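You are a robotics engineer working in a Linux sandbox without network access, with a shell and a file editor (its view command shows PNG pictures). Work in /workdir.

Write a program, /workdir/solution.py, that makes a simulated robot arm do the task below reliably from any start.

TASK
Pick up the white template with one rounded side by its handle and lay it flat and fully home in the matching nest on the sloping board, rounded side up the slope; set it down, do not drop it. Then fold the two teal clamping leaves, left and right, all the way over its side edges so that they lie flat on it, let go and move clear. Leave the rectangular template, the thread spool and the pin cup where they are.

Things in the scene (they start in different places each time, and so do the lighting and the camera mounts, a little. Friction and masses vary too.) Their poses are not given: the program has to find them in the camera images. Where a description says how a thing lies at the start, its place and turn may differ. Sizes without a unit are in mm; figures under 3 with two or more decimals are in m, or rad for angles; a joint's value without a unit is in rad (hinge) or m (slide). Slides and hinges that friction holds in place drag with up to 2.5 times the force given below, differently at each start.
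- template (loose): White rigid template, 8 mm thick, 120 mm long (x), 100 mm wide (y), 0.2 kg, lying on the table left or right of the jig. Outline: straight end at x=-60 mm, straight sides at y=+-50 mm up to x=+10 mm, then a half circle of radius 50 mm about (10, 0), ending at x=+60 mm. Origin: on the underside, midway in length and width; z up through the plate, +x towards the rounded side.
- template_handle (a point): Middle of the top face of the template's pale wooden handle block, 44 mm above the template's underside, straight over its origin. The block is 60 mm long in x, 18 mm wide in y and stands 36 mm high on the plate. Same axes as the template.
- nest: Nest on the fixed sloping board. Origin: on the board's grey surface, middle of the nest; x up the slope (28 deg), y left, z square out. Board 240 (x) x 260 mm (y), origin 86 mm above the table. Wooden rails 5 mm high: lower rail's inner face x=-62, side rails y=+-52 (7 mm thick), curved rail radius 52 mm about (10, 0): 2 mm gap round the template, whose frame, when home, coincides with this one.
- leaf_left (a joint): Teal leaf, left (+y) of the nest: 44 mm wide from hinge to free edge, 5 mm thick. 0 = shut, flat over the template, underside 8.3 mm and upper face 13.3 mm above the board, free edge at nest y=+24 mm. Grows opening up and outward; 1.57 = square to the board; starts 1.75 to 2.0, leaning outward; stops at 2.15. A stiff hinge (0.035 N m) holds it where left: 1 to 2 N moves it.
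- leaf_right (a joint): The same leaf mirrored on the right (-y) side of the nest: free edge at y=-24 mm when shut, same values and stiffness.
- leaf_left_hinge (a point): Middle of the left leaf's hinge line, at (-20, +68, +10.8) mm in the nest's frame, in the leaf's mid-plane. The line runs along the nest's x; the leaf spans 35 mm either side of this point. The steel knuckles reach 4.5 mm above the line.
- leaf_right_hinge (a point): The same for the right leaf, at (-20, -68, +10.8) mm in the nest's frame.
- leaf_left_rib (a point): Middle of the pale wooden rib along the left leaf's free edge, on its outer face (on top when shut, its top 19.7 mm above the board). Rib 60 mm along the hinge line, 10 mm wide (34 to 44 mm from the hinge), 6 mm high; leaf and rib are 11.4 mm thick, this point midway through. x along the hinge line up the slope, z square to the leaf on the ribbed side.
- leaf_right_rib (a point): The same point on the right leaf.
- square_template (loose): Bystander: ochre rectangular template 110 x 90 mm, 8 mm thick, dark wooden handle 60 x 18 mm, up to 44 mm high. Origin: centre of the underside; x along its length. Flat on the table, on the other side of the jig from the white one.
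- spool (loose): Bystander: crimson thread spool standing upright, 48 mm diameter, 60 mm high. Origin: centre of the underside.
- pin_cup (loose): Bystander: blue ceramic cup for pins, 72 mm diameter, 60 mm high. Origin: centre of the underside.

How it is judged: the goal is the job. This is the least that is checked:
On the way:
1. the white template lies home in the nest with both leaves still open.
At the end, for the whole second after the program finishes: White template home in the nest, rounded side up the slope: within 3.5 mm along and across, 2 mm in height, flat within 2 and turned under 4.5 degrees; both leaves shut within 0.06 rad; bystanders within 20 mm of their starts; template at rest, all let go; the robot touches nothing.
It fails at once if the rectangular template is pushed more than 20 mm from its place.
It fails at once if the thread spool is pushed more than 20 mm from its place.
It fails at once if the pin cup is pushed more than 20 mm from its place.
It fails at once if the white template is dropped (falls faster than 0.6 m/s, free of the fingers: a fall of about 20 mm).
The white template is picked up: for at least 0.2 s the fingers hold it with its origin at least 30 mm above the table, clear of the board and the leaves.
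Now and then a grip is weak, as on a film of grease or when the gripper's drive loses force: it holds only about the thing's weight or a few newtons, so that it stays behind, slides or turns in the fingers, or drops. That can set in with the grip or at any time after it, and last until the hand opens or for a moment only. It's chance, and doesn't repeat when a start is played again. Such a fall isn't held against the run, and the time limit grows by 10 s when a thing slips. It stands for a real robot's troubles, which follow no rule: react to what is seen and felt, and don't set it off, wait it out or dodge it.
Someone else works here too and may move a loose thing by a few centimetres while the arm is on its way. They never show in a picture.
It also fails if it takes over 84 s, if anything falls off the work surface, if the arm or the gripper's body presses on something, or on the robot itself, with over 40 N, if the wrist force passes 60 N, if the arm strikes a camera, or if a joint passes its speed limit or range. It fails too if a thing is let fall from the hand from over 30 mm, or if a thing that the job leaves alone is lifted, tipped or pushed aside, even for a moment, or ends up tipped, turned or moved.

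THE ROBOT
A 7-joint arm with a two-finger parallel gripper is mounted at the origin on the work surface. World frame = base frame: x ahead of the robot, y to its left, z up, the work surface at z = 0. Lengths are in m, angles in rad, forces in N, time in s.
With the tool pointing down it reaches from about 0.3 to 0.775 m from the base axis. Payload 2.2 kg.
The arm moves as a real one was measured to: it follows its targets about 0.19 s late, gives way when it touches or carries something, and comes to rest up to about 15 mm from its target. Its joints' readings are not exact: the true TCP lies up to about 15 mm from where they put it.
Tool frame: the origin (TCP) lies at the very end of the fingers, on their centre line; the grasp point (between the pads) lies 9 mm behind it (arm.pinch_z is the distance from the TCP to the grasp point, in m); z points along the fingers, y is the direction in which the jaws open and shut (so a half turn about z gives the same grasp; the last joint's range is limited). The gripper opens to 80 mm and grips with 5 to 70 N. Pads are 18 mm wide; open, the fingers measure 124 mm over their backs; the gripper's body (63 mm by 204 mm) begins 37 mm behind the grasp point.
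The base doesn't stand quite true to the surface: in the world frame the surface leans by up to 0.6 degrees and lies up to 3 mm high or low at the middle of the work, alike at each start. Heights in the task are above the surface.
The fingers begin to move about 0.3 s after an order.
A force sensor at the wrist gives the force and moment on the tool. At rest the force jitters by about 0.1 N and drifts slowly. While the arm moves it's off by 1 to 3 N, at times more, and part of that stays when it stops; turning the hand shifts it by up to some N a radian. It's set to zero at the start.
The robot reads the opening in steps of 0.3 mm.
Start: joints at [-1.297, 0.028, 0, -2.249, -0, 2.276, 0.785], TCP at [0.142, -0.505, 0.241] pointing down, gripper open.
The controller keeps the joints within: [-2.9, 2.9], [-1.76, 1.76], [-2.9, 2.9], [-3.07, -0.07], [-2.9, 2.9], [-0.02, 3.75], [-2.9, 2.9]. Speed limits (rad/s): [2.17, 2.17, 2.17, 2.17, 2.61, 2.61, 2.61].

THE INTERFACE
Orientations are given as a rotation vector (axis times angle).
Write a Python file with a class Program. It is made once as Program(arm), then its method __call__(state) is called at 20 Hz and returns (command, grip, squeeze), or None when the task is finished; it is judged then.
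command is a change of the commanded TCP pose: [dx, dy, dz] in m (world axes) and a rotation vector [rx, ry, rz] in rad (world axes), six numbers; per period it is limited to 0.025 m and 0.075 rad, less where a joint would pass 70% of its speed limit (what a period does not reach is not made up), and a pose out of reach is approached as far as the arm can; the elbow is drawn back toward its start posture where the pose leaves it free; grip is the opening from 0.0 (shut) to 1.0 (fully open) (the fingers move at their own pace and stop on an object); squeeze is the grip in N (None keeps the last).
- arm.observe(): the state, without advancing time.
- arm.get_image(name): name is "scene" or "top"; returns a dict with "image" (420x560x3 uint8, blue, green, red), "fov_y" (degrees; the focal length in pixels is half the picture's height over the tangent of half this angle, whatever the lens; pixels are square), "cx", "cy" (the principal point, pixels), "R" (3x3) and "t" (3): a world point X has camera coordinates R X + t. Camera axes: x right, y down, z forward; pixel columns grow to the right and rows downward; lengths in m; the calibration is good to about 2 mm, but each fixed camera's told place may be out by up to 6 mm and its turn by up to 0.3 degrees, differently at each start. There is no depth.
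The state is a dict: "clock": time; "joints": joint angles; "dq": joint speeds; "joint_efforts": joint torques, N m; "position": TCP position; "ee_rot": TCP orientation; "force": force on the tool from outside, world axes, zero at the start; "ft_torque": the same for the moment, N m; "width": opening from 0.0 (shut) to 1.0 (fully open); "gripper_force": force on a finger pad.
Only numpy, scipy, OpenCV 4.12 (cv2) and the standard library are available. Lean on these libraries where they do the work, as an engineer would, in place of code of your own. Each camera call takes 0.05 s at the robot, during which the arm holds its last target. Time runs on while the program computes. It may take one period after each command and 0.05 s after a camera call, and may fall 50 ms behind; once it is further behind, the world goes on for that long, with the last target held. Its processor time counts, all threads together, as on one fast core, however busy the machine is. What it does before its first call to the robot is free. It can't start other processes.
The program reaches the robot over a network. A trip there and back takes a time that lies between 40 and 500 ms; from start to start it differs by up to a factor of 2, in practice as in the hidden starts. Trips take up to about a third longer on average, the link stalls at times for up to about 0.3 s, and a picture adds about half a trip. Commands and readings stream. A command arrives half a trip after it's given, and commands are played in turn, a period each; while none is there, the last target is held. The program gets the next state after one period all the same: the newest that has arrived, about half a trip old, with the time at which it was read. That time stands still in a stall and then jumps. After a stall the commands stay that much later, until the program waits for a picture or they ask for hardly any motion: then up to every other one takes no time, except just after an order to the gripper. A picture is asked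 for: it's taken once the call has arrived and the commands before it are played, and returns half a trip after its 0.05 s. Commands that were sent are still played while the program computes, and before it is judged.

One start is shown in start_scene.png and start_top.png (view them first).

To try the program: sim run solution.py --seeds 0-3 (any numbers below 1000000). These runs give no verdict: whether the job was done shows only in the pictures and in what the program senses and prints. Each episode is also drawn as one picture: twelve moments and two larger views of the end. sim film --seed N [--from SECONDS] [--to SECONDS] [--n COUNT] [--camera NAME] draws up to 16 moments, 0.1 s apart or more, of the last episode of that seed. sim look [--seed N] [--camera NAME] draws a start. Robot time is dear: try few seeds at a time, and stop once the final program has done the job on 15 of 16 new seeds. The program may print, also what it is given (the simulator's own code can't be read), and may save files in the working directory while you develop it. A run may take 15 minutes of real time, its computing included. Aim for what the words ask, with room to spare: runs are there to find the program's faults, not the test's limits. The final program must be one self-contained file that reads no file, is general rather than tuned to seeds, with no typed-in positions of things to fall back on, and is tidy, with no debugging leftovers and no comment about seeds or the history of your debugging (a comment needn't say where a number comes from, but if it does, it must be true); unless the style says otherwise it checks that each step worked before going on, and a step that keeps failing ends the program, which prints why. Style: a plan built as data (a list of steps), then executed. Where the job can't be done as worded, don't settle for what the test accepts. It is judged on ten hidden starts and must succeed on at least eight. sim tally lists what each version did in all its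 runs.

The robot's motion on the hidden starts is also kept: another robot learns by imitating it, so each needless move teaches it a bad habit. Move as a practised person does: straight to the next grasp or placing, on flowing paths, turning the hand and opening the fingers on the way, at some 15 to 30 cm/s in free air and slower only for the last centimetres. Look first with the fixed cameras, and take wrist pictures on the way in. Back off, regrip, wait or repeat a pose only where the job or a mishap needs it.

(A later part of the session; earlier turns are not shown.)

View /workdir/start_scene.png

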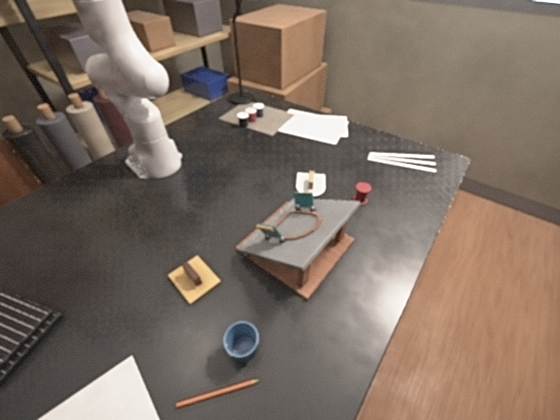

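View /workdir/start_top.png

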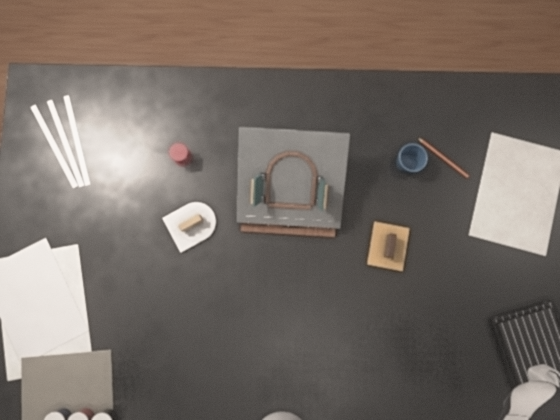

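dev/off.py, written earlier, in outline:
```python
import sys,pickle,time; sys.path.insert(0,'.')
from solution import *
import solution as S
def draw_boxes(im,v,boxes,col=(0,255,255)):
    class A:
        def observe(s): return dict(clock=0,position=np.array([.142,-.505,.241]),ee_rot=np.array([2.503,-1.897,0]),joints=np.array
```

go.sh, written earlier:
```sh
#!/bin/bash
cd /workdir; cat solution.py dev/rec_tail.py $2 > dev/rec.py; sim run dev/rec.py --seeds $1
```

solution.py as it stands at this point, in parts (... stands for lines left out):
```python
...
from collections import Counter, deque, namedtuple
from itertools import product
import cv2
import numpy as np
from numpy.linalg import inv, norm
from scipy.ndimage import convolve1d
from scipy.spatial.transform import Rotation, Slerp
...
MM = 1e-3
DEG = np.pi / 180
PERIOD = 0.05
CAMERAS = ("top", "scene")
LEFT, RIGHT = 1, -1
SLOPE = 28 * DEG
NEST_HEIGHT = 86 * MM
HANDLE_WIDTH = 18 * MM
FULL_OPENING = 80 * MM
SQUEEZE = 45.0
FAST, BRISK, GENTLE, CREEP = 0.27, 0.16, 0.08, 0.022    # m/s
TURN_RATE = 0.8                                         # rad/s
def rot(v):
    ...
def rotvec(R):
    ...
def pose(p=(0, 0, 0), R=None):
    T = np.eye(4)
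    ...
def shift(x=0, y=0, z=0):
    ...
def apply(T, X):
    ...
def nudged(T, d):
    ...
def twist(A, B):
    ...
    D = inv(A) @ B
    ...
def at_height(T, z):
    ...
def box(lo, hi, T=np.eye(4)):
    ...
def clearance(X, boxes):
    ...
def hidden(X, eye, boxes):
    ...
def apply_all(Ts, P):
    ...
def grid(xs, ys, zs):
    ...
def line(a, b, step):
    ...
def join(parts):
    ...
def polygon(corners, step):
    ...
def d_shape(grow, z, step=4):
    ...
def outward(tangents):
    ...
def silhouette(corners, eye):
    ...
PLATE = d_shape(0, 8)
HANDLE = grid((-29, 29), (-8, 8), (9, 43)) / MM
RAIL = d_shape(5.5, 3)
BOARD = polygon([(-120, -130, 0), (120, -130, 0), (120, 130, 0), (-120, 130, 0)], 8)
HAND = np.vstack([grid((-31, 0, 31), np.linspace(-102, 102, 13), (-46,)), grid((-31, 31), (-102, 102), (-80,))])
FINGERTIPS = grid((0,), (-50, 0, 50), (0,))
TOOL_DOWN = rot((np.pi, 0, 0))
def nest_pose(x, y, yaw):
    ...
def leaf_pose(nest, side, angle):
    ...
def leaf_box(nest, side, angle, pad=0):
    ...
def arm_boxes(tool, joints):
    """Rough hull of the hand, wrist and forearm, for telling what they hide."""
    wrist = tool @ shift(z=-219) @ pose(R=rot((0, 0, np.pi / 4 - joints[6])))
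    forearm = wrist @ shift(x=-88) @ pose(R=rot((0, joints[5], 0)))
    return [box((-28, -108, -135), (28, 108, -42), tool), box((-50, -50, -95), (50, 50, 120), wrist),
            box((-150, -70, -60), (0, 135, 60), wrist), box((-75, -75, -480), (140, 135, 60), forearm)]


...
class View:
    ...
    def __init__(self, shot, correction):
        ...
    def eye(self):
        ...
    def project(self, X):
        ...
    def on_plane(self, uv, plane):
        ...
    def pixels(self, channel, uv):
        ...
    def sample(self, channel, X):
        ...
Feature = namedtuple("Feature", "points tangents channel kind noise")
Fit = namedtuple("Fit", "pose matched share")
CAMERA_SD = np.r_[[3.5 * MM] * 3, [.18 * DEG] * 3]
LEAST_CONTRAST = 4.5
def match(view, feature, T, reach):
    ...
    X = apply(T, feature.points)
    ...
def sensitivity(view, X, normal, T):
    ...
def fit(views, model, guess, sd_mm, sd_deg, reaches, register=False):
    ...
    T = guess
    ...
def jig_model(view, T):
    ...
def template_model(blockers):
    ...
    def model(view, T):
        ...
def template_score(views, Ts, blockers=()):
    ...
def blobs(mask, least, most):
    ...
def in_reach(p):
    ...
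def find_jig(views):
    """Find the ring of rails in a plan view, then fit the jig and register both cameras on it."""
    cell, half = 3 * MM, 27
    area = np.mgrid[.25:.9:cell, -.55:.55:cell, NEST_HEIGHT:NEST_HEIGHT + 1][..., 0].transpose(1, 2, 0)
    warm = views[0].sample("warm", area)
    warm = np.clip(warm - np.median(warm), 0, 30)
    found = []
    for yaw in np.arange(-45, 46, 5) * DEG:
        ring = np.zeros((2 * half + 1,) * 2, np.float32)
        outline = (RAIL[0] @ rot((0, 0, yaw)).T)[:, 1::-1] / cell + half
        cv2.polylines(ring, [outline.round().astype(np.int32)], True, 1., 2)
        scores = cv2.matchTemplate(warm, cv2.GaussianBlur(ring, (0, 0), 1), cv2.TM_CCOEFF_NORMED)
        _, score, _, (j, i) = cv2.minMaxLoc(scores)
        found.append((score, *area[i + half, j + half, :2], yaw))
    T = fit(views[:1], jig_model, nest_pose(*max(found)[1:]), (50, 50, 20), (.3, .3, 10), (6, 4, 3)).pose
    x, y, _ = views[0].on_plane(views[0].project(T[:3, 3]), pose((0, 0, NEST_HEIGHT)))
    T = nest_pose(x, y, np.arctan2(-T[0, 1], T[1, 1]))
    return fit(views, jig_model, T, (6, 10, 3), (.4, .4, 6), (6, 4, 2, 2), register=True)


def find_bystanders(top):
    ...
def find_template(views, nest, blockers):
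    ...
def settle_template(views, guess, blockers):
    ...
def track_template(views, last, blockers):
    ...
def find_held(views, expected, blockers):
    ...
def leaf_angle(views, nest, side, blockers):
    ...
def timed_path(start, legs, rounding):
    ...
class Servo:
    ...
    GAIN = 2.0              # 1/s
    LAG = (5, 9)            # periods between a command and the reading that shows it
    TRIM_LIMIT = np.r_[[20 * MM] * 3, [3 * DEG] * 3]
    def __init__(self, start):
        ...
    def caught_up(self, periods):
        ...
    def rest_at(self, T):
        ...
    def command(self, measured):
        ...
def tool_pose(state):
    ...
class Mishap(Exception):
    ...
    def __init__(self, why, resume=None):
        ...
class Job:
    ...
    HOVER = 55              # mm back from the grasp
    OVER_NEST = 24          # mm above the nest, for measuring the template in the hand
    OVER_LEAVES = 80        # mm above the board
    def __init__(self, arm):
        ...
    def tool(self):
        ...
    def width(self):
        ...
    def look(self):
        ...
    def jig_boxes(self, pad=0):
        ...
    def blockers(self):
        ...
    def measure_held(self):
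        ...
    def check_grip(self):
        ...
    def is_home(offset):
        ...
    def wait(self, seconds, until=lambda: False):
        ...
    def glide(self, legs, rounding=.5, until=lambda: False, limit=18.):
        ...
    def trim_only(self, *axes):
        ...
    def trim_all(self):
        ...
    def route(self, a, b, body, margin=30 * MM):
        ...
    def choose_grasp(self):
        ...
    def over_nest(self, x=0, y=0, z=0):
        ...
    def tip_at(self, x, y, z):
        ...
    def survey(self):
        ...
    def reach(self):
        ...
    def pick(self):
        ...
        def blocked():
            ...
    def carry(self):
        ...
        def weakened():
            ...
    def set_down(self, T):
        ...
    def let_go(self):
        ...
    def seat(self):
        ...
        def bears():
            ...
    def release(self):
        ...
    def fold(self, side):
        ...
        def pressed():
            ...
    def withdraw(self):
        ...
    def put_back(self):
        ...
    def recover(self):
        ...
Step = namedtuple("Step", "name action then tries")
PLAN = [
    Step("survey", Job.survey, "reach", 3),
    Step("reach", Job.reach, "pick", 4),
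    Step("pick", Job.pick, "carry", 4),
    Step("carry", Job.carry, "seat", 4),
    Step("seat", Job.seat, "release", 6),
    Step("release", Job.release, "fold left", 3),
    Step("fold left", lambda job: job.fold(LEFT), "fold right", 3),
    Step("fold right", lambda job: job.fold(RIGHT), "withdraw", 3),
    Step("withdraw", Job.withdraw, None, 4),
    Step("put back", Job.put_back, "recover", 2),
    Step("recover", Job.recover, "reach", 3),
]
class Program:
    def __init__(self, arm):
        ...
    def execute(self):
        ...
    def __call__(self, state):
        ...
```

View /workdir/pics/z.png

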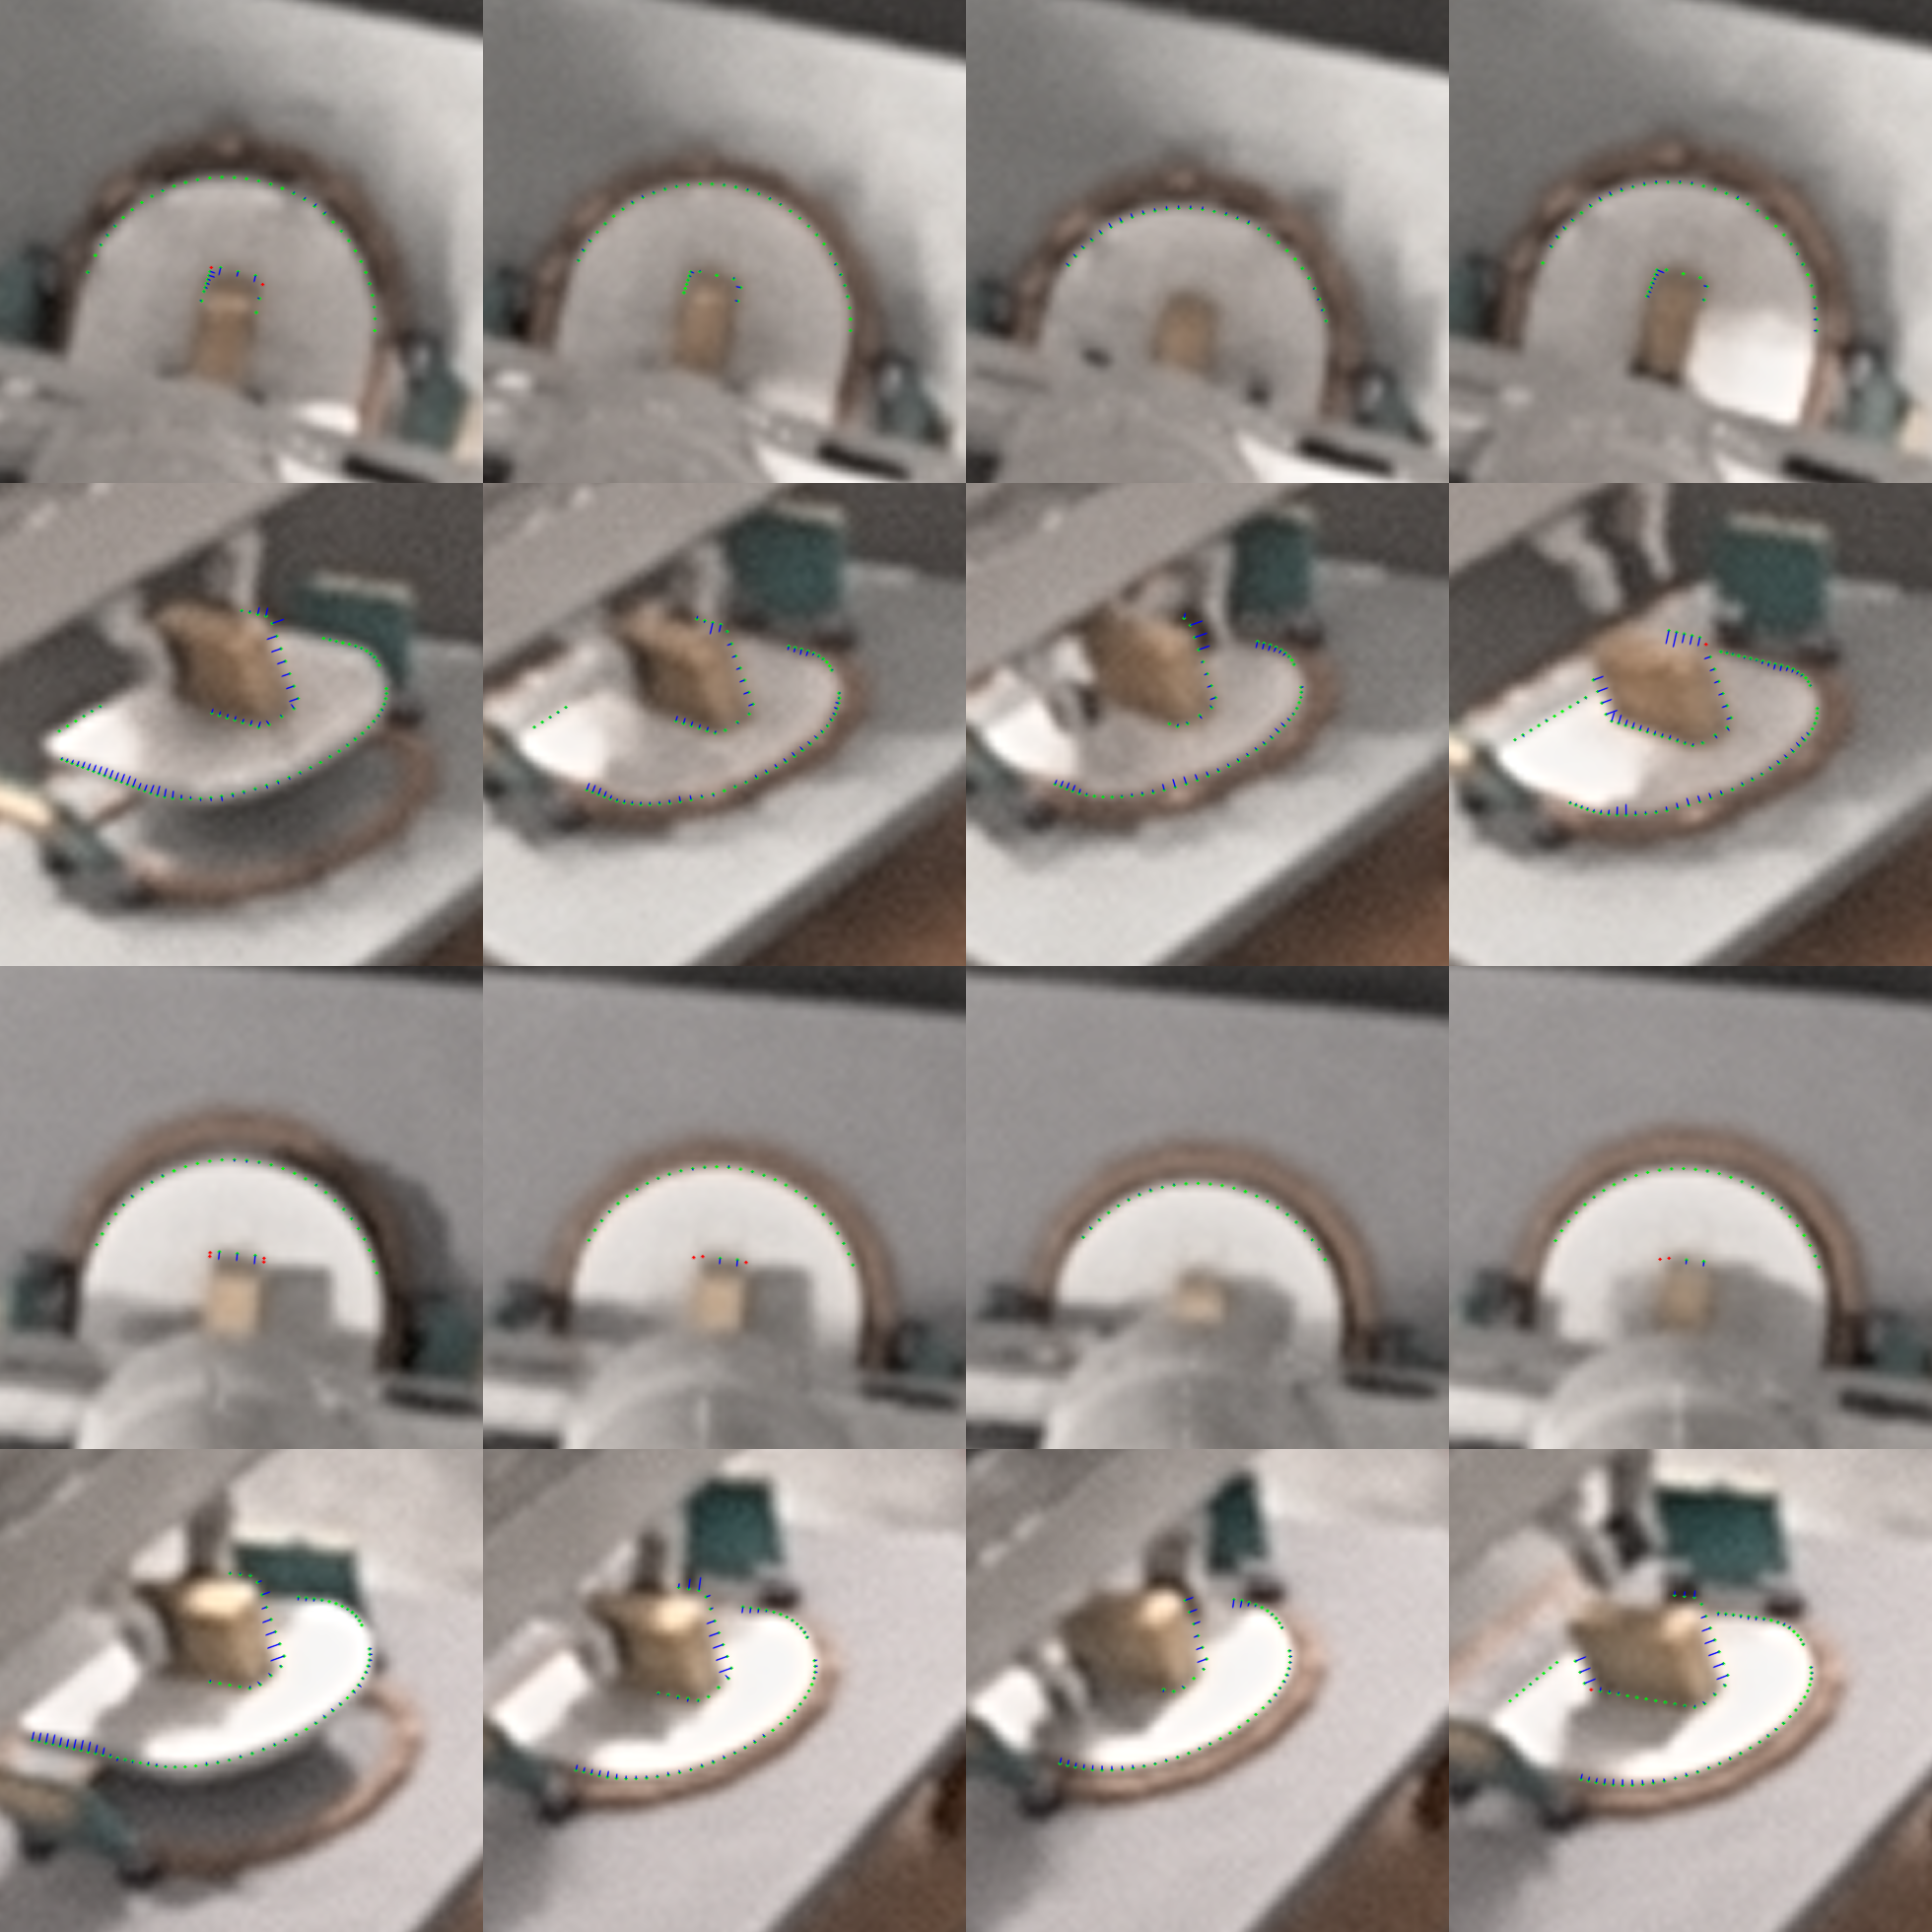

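```bash
cd /workdir; cat > dev/dbg.py <<'E'
from off import *
f0=S.fit
def f(*a,**k):
    r=f0(*a,**k); e=lambda T:np.r_[T[:3,3]*1e3,Rotation.from_matrix(T[:3,:3]).as_euler('ZYX',True)]
    print('  ',e(a[2]),e(r.pose),r.matched,round(r.share,2)); return r
S.fit=f
for i in range(12):
    d=pickle.load(open(f'data/s{i}.pkl','rb')); print(i)
    find_jig([View(d[k],np.zeros(6)) for k in CAMERAS])
E
python3 dev/dbg.py; wc solution.py
```

```text
0
   [637.   2.  86. -15. -28.   0.] [636.1   2.6  86.9 -14.1 -27.9  -0.2] 151 1.0
   [636.3   2.6  86.  -14.2 -28.    0. ] [634.    0.5  86.1 -14.2 -27.6   0.5] 254 1.0
1
   [559.  98.  86.  15. -28.  -0.] [557.2  96.6  82.9  12.5 -27.9   1.2] 151 1.0
   [556.8  96.3  86.   13.  -28.   -0. ] [559.   91.6  83.6  12.6 -27.9   0.7] 236 0.98
2
   [547. -61.  86. -10. -28.   0.] [545.9 -61.   88.4 -11.9 -28.2   1. ] 151 1.0
   [546.2 -61.1  86.  -11.4 -28.    0. ] [542.7 -60.4  84.9 -11.9 -28.    0.6] 252 0.97
3
   [523.   2.  86.   5. -28.   0.] [520.3   2.4  87.1   2.1 -28.    1.1] 151 1.0
   [520.4   2.5  86.    2.7 -28.    0. ] [520.2   4.   85.6   2.3 -28.    0.3] 245 0.98
4
   [607. -34.  86. -10. -28.   0.] [605.9 -33.4  79.  -12.4 -27.9   1. ] 151 1.0
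   [604.6 -33.3  86.  -11.9 -28.   -0. ] [606.5 -34.3  85.  -12.3 -27.8   0.5] 249 0.97
5
   [664. -37.  86.  -5. -28.  -0.] [663.  -36.6  82.   -6.6 -28.    0.7] 151 1.0
   [662.1 -36.5  86.   -6.2 -28.    0. ] [663.4 -37.3  84.   -6.4 -27.8   0.4] 246 0.98
6
   [559. -22.  86.  -5. -28.  -0.] [558.6 -20.2  85.2  -3.3 -27.7  -0.6] 151 1.0
   [558.5 -20.2  86.   -3.6 -28.    0. ] [561.5 -20.6  87.   -3.3 -27.8   0.2] 248 0.99
7
   [610.  26.  86.  -5. -28.  -0.] [608.9  25.5  79.6  -7.8 -28.1   1.2] 151 1.0
   [607.7  25.3  86.   -7.2 -28.    0. ] [607.3  27.9  82.6  -7.8 -27.7   0.3] 249 1.0
8
   [607.  26.  86.  10. -28.  -0.] [605.4  25.1  87.1   7.9 -27.9   0.8] 151 1.0
   [605.6  25.1  86.    8.3 -28.   -0. ] [609.3  22.8  86.8   8.2 -28.    0.2] 237 0.98
9
   [583. -28.  86.  10. -28.  -0.] [580.8 -28.5  85.9   7.6 -28.1   1.1] 151 1.0
   [580.8 -28.5  86.    8.1 -28.    0. ] [576.2 -28.6  84.5   7.7 -28.    0.3] 229 0.93
10
   [ 715. -187.   86.   15.  -28.   -0.] [ 718.7 -172.9   89.    18.1  -28.    -1.5] 8 0.05
   [ 719.4 -173.3   86.    17.4  -28.     0. ] [ 718.9 -169.8   87.4   19.2  -28.    -0.8] 10 0.04
11
   [616. -46.  86. -15. -28.   0.] [616.2 -45.2  85.8 -13.2 -27.9  -0.7] 151 1.0
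   [616.1 -45.2  86.  -13.6 -28.    0. ] [618.7 -50.   86.7 -13.6 -27.6   0.2] 256 1.0
  903  5136 39909 solution.py
```

```bash
cd /workdir; python3 - <<'E'
s=open('solution.py').read()
s=s.replace('''    warm = np.clip(warm - np.median(warm), 0, 30)
''','''    warm = np.clip(warm - np.median(warm), 0, 30)
    warm[::2, ::2] += 3     # some texture everywhere, or blank areas would correlate with anything
''')
open('solution.py','w').write(s)
E
python3 dev/off.py | tail -3
```

```text
9 0.08 0.00 [ 541.  -279.4    0.8] [array([666.7, 287.3]), array([ 674.4, -243.3])] [ 0.  0. 25.] [-0.  0.  0.] 29 [2.05, 1.85]
10 0.08 0.00 [468.9 308.4   3. ] [array([664.4, 297.2]), array([ 696.1, -243.2])] [ 0.  0. 25.] [-0.  0.  0.] 77 [2.1, 1.85]
11 0.11 0.00 [ 470.2 -322.7    2.1] [array([629.9, 229.1]), array([ 679.8, -314.7])] [ 0.  0. 25.] [-0.  0.  0.] 68 [1.97, 2.02]
```

View /workdir/pics/z.png

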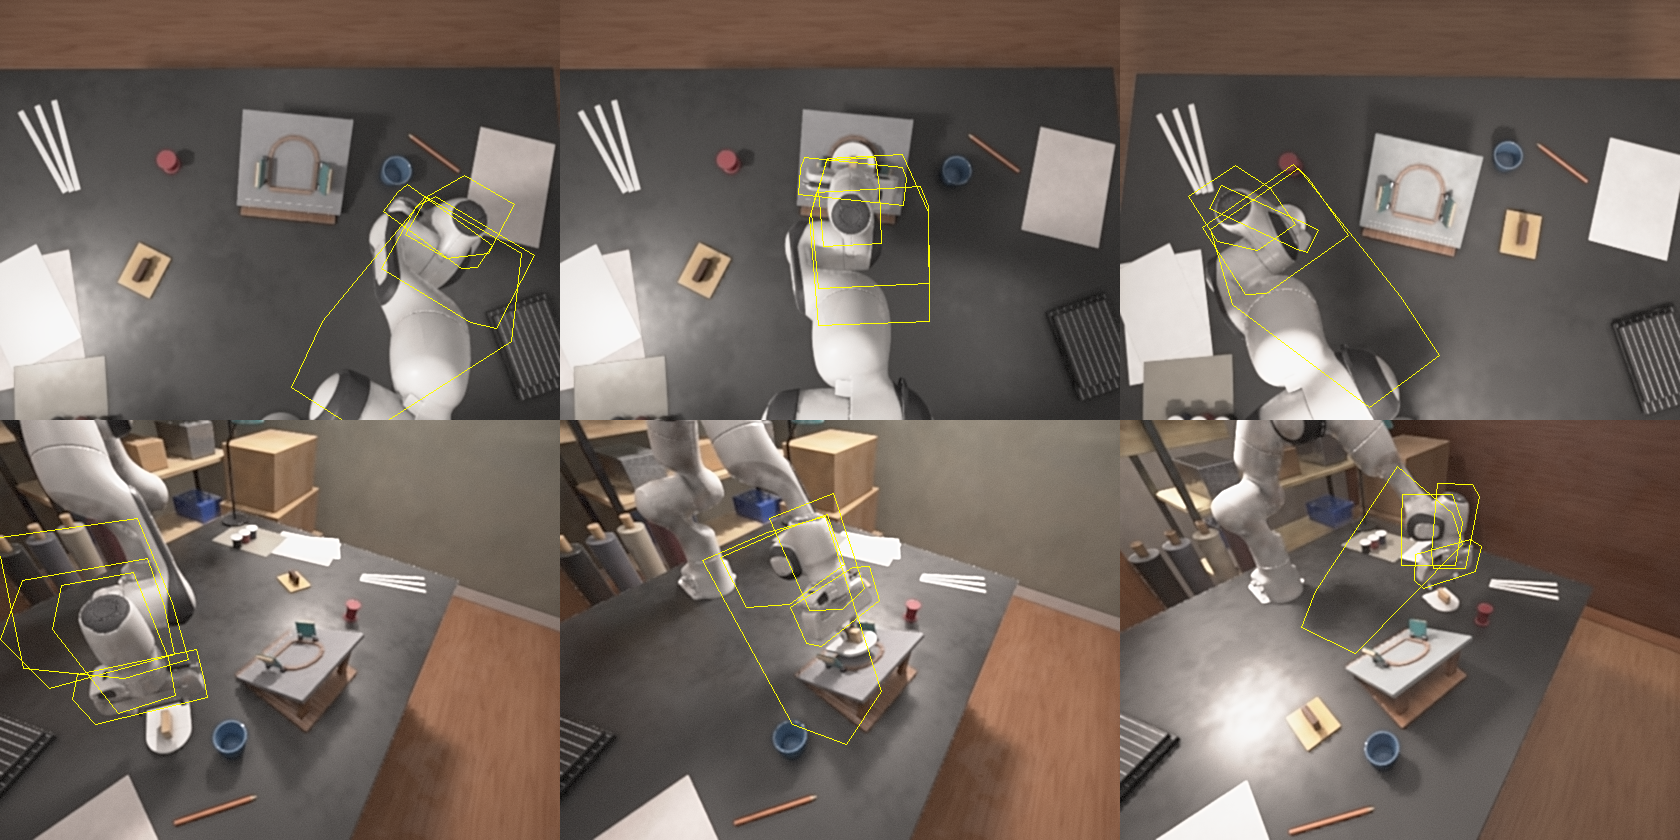

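```bash
cd /workdir; python3 - <<'E'
s=open('solution.py').read()
s=s.replace('''pose(R=rot((0, joints[5], 0)))''','''pose(R=rot((0, -joints[5], 0)) @ TOOL_DOWN)''')
s=s.replace('''box((-150, -70, -60), (0, 135, 60), wrist), box((-75, -75, -480), (140, 135, 60), forearm)]''','''box((-140, -50, -55), (0, 90, 55), wrist), box((-60, -60, -450), (70, 130, 58), forearm)]''')
open('solution.py','w').write(s)
E
python3 dev/off.py | tail -1; dev/go.sh 4-5
```

```text
11 0.10 0.00 [ 470.2 -322.7    2.1] [array([629.9, 229.1]), array([ 679.8, -314.7])] [ 0.  0. 25.] [-0.  0.  0.] 68 [1.97, 2.02]
seed 4: ran (23.12 s, 0.07 s of it while the program computed)
  peaks (forces smoothed over 0.04 s; joint_speed as a share of its limit): {'wrist_N': 1.76, 'joint_speed': 0.32}
  printed:
       0.0 None/find_jig [ 0. -0.  0.  0. -0. -0.] n=249 0.97
       0.0 None/settle_template [525.3 311.4   2.8   0.1   0.3 -23.9] n=175 0.66
       0.0 None/settle_template [525.  310.6   4.    1.4   3.1 -23.3] n=210 0.79
       4.7 reach/settle_template [535.7 281.8  24.8   2.9   0.8 -22.7] n=102 0.81
    8.0 s, pick: the fingers did not close on the handle
       8.8 recover/settle_template [538.6 276.5  29.    2.    0.3 -24. ] n=102 0.86
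       9.9 reach/settle_template [539.5 274.7  30.5   2.    0.3 -24. ] n=104 0.84
    12.5 s, pick: the fingers did not close on the handle
       13.4 recover/settle_template [539.  275.6  29.8   1.9   0.1 -24.2] n=105 0.88
       14.4 reach/settle_template [539.1 275.3  29.9   2.    0.2 -24.2] n=107 0.86
    17.2 s, pick: the fingers did not close on the handle
       18.0 recover/settle_template [538.7 276.2  29.3   2.    0.2 -24.1] n=105 0.88
       19.1 reach/settle_template [538.8 276.   29.3   2.    0.2 -24.1] n=107 0.86
    21.7 s, pick: the fingers did not close on the handle
    Giving up at 'pick': the fingers did not close on the handle
    id 0543 leaves {1: 1.87, -1: 1.87} grasp [ 0.  0. 25.] hold None
seed 5: ran (28.71 s, 0.05 s of it while the program computed)
  peaks (forces smoothed over 0.04 s; joint_speed as a share of its limit): {'wrist_N': 7.22, 'joint_speed': 0.33}
  printed:
       0.0 None/find_jig [0. 0. 0. 0. 0. 0.] n=246 0.98
       0.0 None/settle_template [ 497.8 -348.5    1.3   -0.1    0.2  -38.1] n=221 0.80
       3.0 reach/settle_template [ 500.4 -350.5    1.5   -0.2    0.3  -37. ] n=83 0.83
       9.2 carry/find_held [-0.4 -3.1 27.5 -0.9  1.1 -0.6] n=77 0.66
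       9.2 carry/find_held [-1.2 -2.5 25.9  0.7  3.1 -0.9] n=104 0.88
       11.4 seat/find_held [ 3.2 -1.7  5.6  0.2 -0.2  0.2] n=104 0.85
    12.4 s, seat: the template did not drop into the nest (3.2, -1.7, 5.6 mm off)
       12.4 seat/find_held [ 8.2 -1.7  9.4  0.4 -1.   0.2] n=104 0.82
       14.9 seat/find_held [-0.9 -1.6  5.7 -0.2  0.1  0.1] n=102 0.84
    15.9 s, seat: the template did not drop into the nest (-0.9, -1.6, 5.7 mm off)
       15.9 seat/find_held [ 2.2 -1.2 20.  -0.4  0.2 -0.1] n=111 0.85
       17.6 seat/find_held [-6.3  3.  10.   0.4  0.9 -0. ] n=107 0.85
    18.7 s, seat: the template did not drop into the nest (-6.3, 3.0, 10.0 mm off)
       18.7 seat/find_held [-1.8  3.7 19.4  0.6  0.7 -0.2] n=110 0.83
       20.7 seat/find_held [-3.7 -0.8  9.6  0.2  1.   0.1] n=101 0.83
    21.7 s, seat: the template did not drop into the nest (-3.7, -0.8, 9.6 mm off)
       21.7 seat/find_held [ 1.4 -0.9 13.3  0.4  0.1  0.1] n=107 0.85
       23.6 seat/find_held [-3.1 -0.7 10.4 -0.1  0.7 -0.1] n=102 0.82
    24.6 s, seat: the template did not drop into the nest (-3.1, -0.7, 10.4 mm off)
       24.6 seat/find_held [-0.6 -1.4 19.4 -0.2  0.5  0.1] n=108 0.82
       26.3 seat/find_held [-5.5  1.9 10.3  0.1  0.9 -0. ] n=103 0.80
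    27.3 s, seat: the template did not drop into the nest (-5.5, 1.9, 10.3 mm off)
    Giving up at 'seat': the template did not drop into the nest (-5.5, 1.9, 10.3 mm off)
    id 6011 leaves {1: 1.87, -1: 1.87} grasp [ 0.  0. 25.] hold [ 2.6  0.3 24.5]
seed 4 drawn, picture: /workdir/pics/film_18_4.png
seed 5 drawn, picture: /workdir/pics/film_18_5.png
2 run
```

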